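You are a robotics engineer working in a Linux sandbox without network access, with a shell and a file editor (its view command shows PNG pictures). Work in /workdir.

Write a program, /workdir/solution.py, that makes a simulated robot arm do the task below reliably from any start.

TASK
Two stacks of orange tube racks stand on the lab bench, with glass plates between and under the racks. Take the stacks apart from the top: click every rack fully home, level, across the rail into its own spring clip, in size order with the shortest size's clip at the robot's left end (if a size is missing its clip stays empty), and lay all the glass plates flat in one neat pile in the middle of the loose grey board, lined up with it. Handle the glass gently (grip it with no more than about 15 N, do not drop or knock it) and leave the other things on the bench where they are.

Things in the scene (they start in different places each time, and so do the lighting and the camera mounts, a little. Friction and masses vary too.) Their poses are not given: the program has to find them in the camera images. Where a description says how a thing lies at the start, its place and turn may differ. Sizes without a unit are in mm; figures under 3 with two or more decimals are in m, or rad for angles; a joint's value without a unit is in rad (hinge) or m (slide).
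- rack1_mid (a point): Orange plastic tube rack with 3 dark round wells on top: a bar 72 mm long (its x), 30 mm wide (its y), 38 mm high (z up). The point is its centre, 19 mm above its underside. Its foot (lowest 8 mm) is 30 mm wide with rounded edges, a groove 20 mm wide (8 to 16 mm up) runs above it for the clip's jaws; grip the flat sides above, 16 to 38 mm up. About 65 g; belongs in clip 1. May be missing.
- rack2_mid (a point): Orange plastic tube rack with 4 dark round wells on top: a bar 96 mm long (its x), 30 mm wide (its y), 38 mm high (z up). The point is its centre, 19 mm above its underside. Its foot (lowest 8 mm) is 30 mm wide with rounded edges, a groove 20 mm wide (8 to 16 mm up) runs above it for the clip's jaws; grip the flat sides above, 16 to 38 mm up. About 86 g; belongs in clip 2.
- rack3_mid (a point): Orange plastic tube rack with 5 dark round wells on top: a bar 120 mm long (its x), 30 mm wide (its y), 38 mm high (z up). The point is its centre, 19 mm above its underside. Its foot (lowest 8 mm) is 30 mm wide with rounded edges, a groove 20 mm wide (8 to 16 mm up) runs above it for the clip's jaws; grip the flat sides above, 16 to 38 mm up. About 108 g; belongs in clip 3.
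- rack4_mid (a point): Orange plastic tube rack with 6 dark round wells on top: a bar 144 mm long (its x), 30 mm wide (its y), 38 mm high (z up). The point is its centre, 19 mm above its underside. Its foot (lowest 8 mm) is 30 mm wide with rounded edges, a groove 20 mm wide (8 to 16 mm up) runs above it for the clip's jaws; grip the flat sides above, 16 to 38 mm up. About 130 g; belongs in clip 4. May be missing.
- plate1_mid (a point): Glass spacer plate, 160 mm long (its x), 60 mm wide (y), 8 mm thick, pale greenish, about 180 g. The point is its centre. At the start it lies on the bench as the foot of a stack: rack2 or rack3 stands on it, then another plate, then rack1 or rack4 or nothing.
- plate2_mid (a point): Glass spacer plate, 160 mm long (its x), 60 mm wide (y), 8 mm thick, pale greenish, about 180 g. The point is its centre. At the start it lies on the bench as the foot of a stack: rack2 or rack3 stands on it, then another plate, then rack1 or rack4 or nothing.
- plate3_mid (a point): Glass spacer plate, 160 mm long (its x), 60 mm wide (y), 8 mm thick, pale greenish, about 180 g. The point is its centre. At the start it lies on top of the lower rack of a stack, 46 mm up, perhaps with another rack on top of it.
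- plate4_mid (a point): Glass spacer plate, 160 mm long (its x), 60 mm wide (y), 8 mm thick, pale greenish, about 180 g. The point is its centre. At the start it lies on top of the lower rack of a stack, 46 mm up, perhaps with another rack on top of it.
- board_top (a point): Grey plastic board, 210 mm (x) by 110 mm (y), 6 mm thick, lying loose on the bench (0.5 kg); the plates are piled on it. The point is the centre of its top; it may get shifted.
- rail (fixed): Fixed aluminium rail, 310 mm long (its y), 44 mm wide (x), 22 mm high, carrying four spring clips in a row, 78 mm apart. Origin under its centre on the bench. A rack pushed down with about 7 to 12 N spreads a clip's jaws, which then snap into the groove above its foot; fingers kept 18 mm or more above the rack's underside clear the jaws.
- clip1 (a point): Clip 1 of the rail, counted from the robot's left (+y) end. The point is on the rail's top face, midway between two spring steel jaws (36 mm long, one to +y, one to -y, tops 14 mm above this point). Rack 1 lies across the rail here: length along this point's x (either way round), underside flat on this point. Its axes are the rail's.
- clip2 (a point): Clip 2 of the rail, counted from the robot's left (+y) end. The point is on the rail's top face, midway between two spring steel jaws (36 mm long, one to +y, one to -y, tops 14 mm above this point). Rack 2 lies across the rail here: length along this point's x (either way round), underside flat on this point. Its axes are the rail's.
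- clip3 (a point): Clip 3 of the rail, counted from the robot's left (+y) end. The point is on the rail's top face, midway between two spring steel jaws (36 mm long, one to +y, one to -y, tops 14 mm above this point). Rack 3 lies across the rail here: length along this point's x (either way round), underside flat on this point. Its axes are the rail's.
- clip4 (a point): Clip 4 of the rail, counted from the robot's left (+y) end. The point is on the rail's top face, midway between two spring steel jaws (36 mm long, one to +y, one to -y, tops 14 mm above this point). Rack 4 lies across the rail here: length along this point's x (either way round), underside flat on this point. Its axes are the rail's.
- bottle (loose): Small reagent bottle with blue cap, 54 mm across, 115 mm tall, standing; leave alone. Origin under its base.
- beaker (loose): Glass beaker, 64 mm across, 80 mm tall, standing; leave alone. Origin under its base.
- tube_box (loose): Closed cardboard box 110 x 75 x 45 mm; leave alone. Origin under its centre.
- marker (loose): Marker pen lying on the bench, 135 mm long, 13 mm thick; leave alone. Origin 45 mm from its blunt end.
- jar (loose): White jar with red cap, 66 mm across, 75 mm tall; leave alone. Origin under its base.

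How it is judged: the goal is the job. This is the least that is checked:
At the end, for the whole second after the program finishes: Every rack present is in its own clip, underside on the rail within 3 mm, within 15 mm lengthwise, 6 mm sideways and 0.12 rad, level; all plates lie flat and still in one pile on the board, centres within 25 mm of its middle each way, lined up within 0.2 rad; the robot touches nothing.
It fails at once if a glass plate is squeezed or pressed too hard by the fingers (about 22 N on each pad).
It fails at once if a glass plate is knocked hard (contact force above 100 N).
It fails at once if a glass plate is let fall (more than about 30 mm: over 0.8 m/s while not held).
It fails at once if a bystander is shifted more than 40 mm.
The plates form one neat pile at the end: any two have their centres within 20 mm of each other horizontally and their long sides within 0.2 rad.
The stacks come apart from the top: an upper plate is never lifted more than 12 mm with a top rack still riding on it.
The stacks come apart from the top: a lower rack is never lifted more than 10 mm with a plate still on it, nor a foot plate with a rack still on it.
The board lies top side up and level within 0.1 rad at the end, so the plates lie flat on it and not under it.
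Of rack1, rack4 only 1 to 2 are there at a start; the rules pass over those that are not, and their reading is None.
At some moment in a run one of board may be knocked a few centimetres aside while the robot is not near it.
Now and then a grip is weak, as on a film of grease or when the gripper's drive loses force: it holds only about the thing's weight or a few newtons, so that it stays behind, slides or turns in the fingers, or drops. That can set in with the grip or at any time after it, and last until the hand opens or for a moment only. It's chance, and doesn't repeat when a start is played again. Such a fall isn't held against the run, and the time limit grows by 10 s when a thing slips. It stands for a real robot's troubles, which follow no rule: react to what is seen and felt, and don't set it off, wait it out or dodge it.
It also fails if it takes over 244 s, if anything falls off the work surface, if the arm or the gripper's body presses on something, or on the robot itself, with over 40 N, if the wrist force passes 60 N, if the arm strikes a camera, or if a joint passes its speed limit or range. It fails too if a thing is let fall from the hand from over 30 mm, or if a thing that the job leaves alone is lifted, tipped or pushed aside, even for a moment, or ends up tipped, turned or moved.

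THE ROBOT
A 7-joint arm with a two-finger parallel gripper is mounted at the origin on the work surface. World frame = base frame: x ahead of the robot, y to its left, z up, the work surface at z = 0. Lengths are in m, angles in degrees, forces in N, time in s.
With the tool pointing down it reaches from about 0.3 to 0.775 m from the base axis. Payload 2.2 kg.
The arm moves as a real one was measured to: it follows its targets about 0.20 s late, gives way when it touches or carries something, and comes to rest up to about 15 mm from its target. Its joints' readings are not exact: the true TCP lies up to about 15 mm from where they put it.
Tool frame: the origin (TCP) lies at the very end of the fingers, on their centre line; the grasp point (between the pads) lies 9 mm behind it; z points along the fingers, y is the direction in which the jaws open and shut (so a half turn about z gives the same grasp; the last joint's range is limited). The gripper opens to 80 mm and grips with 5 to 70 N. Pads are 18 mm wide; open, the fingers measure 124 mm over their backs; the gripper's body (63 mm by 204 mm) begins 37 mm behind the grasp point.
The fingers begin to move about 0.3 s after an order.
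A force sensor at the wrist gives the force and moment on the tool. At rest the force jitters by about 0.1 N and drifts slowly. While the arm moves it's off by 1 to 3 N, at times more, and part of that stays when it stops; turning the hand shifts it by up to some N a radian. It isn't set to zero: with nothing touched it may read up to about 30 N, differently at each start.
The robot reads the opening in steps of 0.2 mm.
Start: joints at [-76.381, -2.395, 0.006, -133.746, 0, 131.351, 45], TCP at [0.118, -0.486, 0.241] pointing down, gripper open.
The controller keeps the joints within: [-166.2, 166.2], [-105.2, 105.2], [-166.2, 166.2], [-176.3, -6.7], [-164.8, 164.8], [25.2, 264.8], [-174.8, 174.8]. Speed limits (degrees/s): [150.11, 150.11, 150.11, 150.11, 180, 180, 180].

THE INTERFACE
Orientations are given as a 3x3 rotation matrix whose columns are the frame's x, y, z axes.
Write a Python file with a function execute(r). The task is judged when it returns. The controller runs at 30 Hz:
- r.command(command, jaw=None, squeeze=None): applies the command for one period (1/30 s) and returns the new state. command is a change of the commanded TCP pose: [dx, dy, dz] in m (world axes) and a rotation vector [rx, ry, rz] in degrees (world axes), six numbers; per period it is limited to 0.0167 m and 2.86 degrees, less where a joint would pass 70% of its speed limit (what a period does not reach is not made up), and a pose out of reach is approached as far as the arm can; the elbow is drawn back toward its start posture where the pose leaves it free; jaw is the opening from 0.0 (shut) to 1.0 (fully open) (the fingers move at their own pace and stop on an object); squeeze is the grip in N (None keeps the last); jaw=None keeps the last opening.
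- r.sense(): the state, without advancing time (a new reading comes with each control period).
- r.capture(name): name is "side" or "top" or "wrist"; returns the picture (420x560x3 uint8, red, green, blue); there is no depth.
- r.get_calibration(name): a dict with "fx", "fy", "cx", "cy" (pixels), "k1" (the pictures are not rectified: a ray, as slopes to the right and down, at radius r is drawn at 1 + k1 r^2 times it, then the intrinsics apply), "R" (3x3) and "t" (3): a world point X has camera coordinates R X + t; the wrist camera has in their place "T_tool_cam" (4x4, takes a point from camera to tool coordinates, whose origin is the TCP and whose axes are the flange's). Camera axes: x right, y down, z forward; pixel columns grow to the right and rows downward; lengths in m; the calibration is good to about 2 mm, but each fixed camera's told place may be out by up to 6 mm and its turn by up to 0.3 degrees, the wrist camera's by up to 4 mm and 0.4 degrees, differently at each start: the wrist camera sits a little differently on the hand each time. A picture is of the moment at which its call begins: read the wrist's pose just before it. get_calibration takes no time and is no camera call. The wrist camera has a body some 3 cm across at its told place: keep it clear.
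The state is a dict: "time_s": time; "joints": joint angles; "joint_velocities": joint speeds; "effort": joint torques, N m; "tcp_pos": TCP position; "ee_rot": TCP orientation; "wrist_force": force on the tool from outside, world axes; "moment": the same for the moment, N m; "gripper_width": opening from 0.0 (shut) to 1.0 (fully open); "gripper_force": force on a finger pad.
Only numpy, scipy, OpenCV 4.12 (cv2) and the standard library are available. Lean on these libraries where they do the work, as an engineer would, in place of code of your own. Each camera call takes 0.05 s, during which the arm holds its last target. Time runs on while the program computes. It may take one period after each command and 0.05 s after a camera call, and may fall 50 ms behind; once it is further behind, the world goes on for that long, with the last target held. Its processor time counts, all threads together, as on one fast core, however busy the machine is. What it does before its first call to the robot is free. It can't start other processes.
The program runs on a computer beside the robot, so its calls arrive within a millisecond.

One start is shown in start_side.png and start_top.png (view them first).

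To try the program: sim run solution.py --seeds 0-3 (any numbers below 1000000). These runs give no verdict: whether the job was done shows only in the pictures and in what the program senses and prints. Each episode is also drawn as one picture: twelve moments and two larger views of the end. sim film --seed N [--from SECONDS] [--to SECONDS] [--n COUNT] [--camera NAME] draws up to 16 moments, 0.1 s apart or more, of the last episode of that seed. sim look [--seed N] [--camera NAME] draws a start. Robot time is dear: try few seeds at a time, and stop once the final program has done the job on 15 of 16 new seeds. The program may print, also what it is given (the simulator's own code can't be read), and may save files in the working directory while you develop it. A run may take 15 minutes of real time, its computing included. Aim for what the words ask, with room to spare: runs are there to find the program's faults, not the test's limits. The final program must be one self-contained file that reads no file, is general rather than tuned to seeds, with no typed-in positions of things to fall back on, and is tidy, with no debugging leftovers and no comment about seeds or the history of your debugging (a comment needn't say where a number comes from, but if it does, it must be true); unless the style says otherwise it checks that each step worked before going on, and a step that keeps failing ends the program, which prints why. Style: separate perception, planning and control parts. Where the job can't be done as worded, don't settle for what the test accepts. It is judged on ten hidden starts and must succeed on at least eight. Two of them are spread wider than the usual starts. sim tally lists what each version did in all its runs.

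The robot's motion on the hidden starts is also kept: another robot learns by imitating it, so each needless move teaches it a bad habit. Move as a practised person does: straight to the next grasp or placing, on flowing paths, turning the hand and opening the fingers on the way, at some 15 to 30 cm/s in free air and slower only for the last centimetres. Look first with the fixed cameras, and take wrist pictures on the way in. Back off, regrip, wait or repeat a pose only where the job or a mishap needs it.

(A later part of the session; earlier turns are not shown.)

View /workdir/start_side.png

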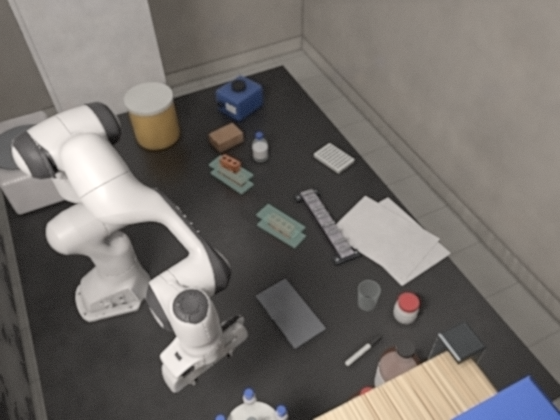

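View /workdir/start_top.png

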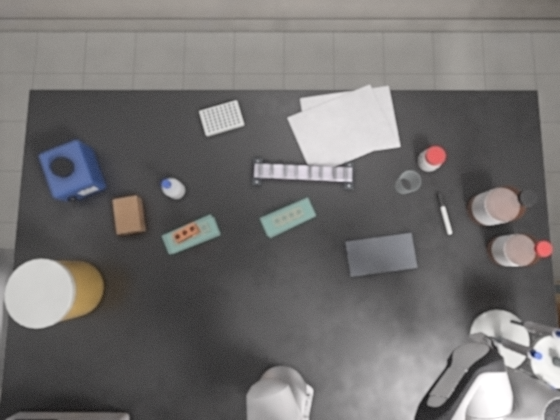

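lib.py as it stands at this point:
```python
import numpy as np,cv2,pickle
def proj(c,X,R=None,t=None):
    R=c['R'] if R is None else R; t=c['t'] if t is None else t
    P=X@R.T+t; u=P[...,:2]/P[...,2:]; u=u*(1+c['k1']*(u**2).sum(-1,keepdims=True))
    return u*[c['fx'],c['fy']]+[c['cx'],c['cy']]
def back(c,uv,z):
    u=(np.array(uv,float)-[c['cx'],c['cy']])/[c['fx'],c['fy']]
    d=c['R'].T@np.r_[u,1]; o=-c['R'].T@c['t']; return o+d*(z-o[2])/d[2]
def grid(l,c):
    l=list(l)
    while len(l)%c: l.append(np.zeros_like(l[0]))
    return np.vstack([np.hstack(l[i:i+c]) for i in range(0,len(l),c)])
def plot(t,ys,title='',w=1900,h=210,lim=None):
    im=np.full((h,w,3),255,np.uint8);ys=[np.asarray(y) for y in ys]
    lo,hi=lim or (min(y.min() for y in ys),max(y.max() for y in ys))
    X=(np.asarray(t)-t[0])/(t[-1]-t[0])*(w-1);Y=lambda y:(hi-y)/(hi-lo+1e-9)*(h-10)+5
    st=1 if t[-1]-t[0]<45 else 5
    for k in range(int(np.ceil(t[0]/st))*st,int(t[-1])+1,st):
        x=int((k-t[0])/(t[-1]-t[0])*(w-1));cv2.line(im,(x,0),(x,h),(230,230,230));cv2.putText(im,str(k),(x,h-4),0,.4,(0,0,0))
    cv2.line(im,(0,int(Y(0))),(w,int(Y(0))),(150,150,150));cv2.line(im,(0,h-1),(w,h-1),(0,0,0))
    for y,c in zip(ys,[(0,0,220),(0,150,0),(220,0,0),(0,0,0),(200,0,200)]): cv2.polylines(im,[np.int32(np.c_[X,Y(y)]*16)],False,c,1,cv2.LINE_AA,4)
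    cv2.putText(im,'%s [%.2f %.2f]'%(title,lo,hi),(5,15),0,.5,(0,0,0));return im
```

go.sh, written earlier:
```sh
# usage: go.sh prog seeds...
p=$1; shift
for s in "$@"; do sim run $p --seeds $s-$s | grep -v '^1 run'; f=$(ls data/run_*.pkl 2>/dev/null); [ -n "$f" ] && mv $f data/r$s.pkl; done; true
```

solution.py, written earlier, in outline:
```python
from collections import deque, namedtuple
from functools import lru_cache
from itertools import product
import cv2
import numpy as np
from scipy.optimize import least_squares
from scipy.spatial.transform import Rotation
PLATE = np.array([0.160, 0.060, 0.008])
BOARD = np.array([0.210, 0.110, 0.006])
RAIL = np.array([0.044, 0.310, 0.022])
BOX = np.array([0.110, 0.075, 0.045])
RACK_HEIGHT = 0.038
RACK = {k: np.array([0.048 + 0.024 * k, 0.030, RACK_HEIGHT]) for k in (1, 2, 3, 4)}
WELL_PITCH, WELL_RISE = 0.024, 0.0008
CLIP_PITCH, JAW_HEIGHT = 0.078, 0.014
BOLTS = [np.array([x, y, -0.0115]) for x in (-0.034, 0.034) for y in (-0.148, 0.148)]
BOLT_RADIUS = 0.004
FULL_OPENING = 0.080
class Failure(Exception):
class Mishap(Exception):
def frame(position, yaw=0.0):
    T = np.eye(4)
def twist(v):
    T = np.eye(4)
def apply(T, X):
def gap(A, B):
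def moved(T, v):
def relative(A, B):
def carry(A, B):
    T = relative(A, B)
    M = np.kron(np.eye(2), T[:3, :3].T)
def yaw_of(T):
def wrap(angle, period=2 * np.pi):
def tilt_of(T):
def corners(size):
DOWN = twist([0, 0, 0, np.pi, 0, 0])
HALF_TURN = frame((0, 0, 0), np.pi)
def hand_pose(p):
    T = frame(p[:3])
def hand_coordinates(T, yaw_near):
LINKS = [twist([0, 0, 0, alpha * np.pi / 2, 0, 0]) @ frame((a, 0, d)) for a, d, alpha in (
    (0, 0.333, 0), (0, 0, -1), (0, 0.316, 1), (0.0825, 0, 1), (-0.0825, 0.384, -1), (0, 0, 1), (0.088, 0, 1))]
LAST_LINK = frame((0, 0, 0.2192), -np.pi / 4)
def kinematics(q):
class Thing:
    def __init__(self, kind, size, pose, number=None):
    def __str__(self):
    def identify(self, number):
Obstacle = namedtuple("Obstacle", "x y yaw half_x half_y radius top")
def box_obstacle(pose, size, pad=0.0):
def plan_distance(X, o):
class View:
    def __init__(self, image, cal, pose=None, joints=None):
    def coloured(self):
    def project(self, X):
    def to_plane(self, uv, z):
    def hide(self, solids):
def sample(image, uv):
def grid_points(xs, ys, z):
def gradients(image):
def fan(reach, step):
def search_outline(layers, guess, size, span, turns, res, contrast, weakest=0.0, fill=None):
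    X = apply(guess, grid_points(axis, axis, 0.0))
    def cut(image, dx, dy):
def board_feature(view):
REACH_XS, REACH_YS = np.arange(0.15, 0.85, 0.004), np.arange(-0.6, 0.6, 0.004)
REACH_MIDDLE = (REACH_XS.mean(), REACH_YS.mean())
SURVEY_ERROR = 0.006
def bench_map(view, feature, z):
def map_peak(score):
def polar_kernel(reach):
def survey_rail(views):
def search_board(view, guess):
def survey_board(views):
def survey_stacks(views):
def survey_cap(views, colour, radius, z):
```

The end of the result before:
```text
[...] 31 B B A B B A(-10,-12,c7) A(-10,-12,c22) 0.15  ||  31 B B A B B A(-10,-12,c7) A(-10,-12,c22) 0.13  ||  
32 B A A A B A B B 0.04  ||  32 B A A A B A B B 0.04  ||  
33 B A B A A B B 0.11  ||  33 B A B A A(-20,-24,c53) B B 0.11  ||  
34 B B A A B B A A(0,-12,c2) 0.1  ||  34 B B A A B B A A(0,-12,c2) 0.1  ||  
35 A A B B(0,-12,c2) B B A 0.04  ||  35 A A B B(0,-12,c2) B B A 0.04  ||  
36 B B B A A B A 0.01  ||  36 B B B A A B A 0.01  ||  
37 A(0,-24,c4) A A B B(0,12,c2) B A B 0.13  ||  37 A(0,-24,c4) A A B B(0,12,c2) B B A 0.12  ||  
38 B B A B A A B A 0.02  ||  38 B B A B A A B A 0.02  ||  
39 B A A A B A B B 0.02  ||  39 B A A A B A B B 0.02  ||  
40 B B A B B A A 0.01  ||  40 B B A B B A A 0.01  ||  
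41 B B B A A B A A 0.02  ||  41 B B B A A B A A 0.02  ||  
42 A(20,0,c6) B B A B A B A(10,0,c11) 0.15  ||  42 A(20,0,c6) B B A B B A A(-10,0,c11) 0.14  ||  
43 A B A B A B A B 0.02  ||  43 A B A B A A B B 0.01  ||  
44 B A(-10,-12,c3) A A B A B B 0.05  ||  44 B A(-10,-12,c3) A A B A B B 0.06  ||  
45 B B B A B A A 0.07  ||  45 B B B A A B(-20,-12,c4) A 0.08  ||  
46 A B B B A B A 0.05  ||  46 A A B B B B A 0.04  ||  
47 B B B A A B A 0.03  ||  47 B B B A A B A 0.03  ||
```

```bash
cd /workdir; cat > an.py <<'E'
import sys,pickle
from solution import *
from lib import plot,grid
np.set_printoptions(suppress=True,linewidth=200,precision=1)
L=pickle.load(open(f'data/r{sys.argv[1]}.pkl','rb'));mode=sys.argv[2];a,b=(map(float,sys.argv[3:5]) if len(sys.argv)>3 else (0,999))
S=[s for s in L['steps'] if a<=s[0]<=b]
if 'p' in mode:
    t=np.array([s[0] for s in S]);E=np.array([gap(s[2],hand_pose(s[1])) for s in S]);P=np.array([s[2][:3,3] for s in S]);F=np.array([s[3]['wrist_force'] for s in S]);F-=np.median(F,0)
    V=np.linalg.norm(np.gradient(P,t,axis=0),axis=1)
    cv2.imwrite('pics/p.png',np.vstack([plot(t,[P[:,2]*1e3,V*500],'z, speed/2',h=260,lim=(0,220)),plot(t,(E[:,:3]*1e3).T,'err',lim=(-6,6)),plot(t,np.degrees(E[:,3:]).T,'rot',lim=(-1.5,1.5),h=150),plot(t,F.T,'F',h=260),plot(t,[[s[3]['gripper_width']*80 for s in S],[s[3]['gripper_force'] for s in S]],'grip',h=150)]))
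if 'e' in mode:
    for e in L['ev']:
        if a<=e[1]<=b: print(e[0],round(e[1],2),*e[2:5],'%dms'%(e[5]*1e3),[(p[:3,3]*1e3,round(float(np.degrees(yaw_of(p))),1)) for n,p,z in e[6]],np.degrees(e[8]),e[9]*1e3)
if 'i' in mode or 'f' in mode:
    out=[]
    for i,(st,n,im) in enumerate(L['pics']):
        ev=[e for e in L['ev'] if e[0]==i]
        if not a<=st['time_s']<=b or (n!='wrist' and st['time_s']<1): continue
        if 'f' in mode and all(e[4] is not False for e in ev): continue
        d=im[:,:,::-1].copy()
        for j,e in enumerate(ev):
            if n=='wrist':
                v=View(im,L['cal']['wrist'],e[7])
                for nm,p,z in e[6]:
                    if z is not None: cv2.polylines(d,[np.int32(v.project(apply(p,np.concatenate([np.linspace(u,w,8) for u,w in zip(corners(z)[:4],np.roll(corners(z)[:4],-1,0))])))*16)],True,(0,255,0) if e[4] is not False else (0,0,255),1,cv2.LINE_AA,4)
            cv2.putText(d,'%s %s %s'%e[2:5],(5,45+20*j),0,.6,(0,255,255),2)
        cv2.putText(d,'%d %.1f'%(i,st['time_s']),(5,20),0,.7,(255,255,255),2);out.append(d)
    k=5 if len(out)>12 else 4 if len(out)>6 else 3
    if out: cv2.imwrite('pics/i.png',cv2.resize(grid(out[:30],k),None,fx=min(1,3.5/k),fy=min(1,3.5/k),interpolation=cv2.INTER_AREA))
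    print(len(out),'pictures')
E
time sh go.sh dev.py 3; python3 an.py 3 pei 0 22
```

View /workdir/pics/p.png

View /workdir/pics/i.png

```text
seed 3: ran (51.2 s, 0.32 s of it while the program computed)
  peaks (forces smoothed over 0.04 s; joint_speed as a share of its limit): {'wrist_N': 37.54, 'joint_speed': 0.54}
  printed:
    rack 4 8.5 False 16.6 [-1.5  0.6  0.6  0.9 -1.2  0.8] Step(stack=1, grasp=Grasp(shift=0, lean=np.float64(0.0)), pick_turned=0, place_turned=0, cost=np.float64(0.5098289385558369))
    rack 1 15.8 False 11.2 [-0.3 -0.  -0.9  0.  -1.4 -0.3] Step(stack=0, grasp=Grasp(shift=0, lean=np.float64(0.0)), pick_turned=0, place_turned=0, cost=np.float64(0.40158340959493033))
    plate 22.8 False 15.2 [-1.4  2.6 -5.9  0.1  0.8 -0.1] Step(stack=0, grasp=Grasp(shift=0, lean=np.float64(0.0)), pick_turned=0, place_turned=1, cost=np.float64(0.493718206038183))
    rack 2 30.4 True 34.6 [-1.4  0.   0.1  0.  -1.2  1.5] Step(stack=0, grasp=Grasp(shift=0, lean=np.float64(0.0)), pick_turned=0, place_turned=0, cost=np.float64(0.54863217993536))
    plate 38.8 False 8.5 [-1.8  2.7 -7.   0.4 -0.2  0.2] Step(stack=1, grasp=Grasp(shift=0, lean=np.float64(0.0)), pick_turned=0, place_turned=1, cost=np.float64(0.4927962744197231))
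    rack 3 47.1 False 33.3 [-1.3  0.1 -0.1 -1.7 -0.9  1.9] Step(stack=1, grasp=Grasp(shift=0, lean=np.float64(0.0)), pick_turned=0, place_turned=0, cost=np.float64(0.5396353941194129))
    Stopped: the grip on plate failed: 80 mm, 12 N
seed 3 drawn, picture: /workdir/pics/film_52_3.png
2 0.35 see_fingers  True 54ms [] [0. 0. 0. 0. 0. 0. 0.] [-0.1  0.7  2.8 -0.7  1.8  0.8]
3 2.07 see_rack rack 4 True 10ms [(array([ 471.9, -284.3,   92. ]), 4.5)] [ 0.1  0.2  0.1 -0.2  0.  -0.  -0. ] [-0.1  0.7  2.8 -0.7  1.9  0.8]
4 2.45 see_rack rack 4 False 0ms [(array([ 471.9, -284.3,   92. ]), 4.5)] [ 0.1  0.2  0.1 -0.2  0.  -0.  -0. ] [-0.1  0.7  2.8 -0.7  1.9  0.8]
5 2.83 see_rack rack 4 True 7ms [(array([ 469.9, -285.7,   92. ]), 4.2)] [ 0.   0.2 -0.2 -0.1  0.6 -0.3 -0.3] [-0.3  0.8  2.7  2.1  4.1 -0.5]
6 5.28 see_rack_close rack 4 False 3ms [(array([ 474. , -281.3,  114.3]), 4.4)] [ 0.   0.2 -0.2 -0.1  0.6 -0.3 -0.3] [-0.3  0.8  2.7  2.1  4.1 -0.5]
7 5.63 see_rack_close rack 4 False 7ms [(array([ 540.8, -218.2,  145.3]), 2.9)] [ 0.   0.2 -0.2 -0.1  0.6 -0.3 -0.3] [-0.3  0.8  2.7  2.1  4.1 -0.5]
7 5.63 see_rail rail True 14ms [(array([655.5, -23.7,  22. ]), 0.4)] [ 0.2  0.1 -0.  -0.2  0.7 -0.5 -0.3] [-0.3  0.8  2.6  2.9  4.  -0.3]
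8 8.48 see_rack_close rack 4 False 3ms [(array([ 654.8, -140.1,   60.6]), 0.5)] [ 0.2  0.1 -0.  -0.2  0.7 -0.5 -0.3] [-0.3  0.8  2.6  2.9  4.  -0.3]
9 8.57 see_rail rail True 7ms [(array([654.5, -23. ,  22. ]), 0.9)] [-0.1  0.2  0.2 -0.1  0.6 -0.5 -0.5] [-0.3  0.7  2.5  2.   4.5 -1.1]
10 9.52 see_rack rack 1 False 0ms [(array([477.2,  22. ,  92. ]), 30.0)] [-0.1  0.2  0.2 -0.1  0.6 -0.5 -0.5] [-0.3  0.7  2.5  2.   4.5 -1.1]
11 9.9 see_rack rack 1 True 4ms [(array([479.4,  20.3,  91.9]), 30.5)] [-0.1  0.2  0.2 -0.1  0.6 -0.6 -0.5] [-0.3  0.7  2.5  2.   4.2 -1.1]
12 10.28 see_rack rack 1 True 3ms [(array([478.8,  20.5,  91.8]), 30.4)] [-0.   0.2  0.1 -0.1  0.8 -0.6 -0.5] [-0.2  0.6  2.5  1.3  3.8 -1.4]
13 12.57 see_rack_close rack 1 True 7ms [(array([483.8,  22.2, 114.7]), 28.4)] [-0.   0.2  0.1 -0.1  0.8 -0.6 -0.5] [-0.2  0.6  2.5  1.3  3.8 -1.4]
14 12.95 see_rack_close rack 1 False 3ms [(array([572.7,  63.4, 130.5]), 12.9)] [-0.   0.2  0.1 -0.1  0.8 -0.6 -0.5] [-0.2  0.6  2.5  1.3  3.8 -1.4]
14 12.95 see_rail rail True 11ms [(array([652.9, -22.2,  22.1]), 0.6)] [-0.1  0.   0.2 -0.4  1.2 -0.9 -0.4] [-0.3  0.7  2.4  2.3  4.2 -0.8]
15 15.8 see_rack_close rack 1 False 0ms [(array([651.5,  94.8,  59.2]), 0.6)] [-0.1  0.   0.2 -0.4  1.2 -0.9 -0.4] [-0.3  0.7  2.4  2.3  4.2 -0.8]
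16 16.88 see_flat plate False 23ms [(array([477.2,  22. ,  54. ]), 30.0)] [-0.1  0.   0.2 -0.4  1.2 -0.9 -0.4] [-0.3  0.7  2.4  2.3  4.2 -0.8]
17 17.27 see_flat plate True 19ms [(array([478. ,  23. ,  53.3]), 29.6)] [ 0.  -0.   0.  -0.5  1.3 -0.7 -0.3] [-0.3  0.8  2.3  2.7  4.  -0.8]
18 17.65 see_flat plate True 10ms [(array([478. ,  23. ,  53.3]), 29.6)] [ 0.  -0.   0.  -0.5  1.3 -0.7 -0.3] [-0.3  0.8  2.3  2.7  4.  -0.8]
18 17.65 peek rack 2 None 11ms [(array([480.8,  23.6,  46. ]), 24.0)] [ 0.  -0.   0.  -0.5  1.3 -0.7 -0.3] [-0.3  0.8  2.3  2.7  4.  -0.8]
19 19.73 see_flat plate False 8ms [(array([474.9,  33. ,  73.7]), 32.3)] [ 0.  -0.   0.  -0.5  1.3 -0.7 -0.3] [-0.3  0.8  2.3  2.7  4.  -0.8]
20 20.12 see_flat plate False 7ms [(array([448.5, 130.5,  76.7]), 55.2)] [ 0.  -0.   0.  -0.5  1.3 -0.7 -0.3] [-0.3  0.8  2.3  2.7  4.  -0.8]
20 20.12 see_flat board False 15ms [(array([426.1, 250.8,   6. ]), -90.0)] [ 0.  -0.   0.  -0.5  1.3 -0.7 -0.3] [-0.3  0.8  2.3  2.7  4.  -0.8]
21 20.5 see_flat plate False 11ms [(array([429.5, 218.4,  62.6]), 81.2)] [ 0.  -0.   0.  -0.5  1.3 -0.7 -0.3] [-0.3  0.8  2.3  2.7  4.  -0.8]
21 20.5 see_flat board False 23ms [(array([426.1, 250.8,   6. ]), -90.0)] [ 0.  -0.   0.  -0.5  1.3 -0.7 -0.3] [-0.3  0.8  2.3  2.7  4.  -0.8]
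22 20.88 see_flat plate False 7ms [(array([428.1, 250.6,  17.3]), 90.4)] [ 0.  -0.   0.  -0.5  1.3 -0.7 -0.3] [-0.3  0.8  2.3  2.7  4.  -0.8]
22 20.88 see_flat board False 18ms [(array([426.1, 250.8,   6. ]), -90.0)] [ 0.  -0.   0.  -0.5  1.3 -0.7 -0.3] [-0.3  0.8  2.3  2.7  4.  -0.8]
21 pictures

real	1m13.001s
user	0m0.029s
sys	0m0.032s
```

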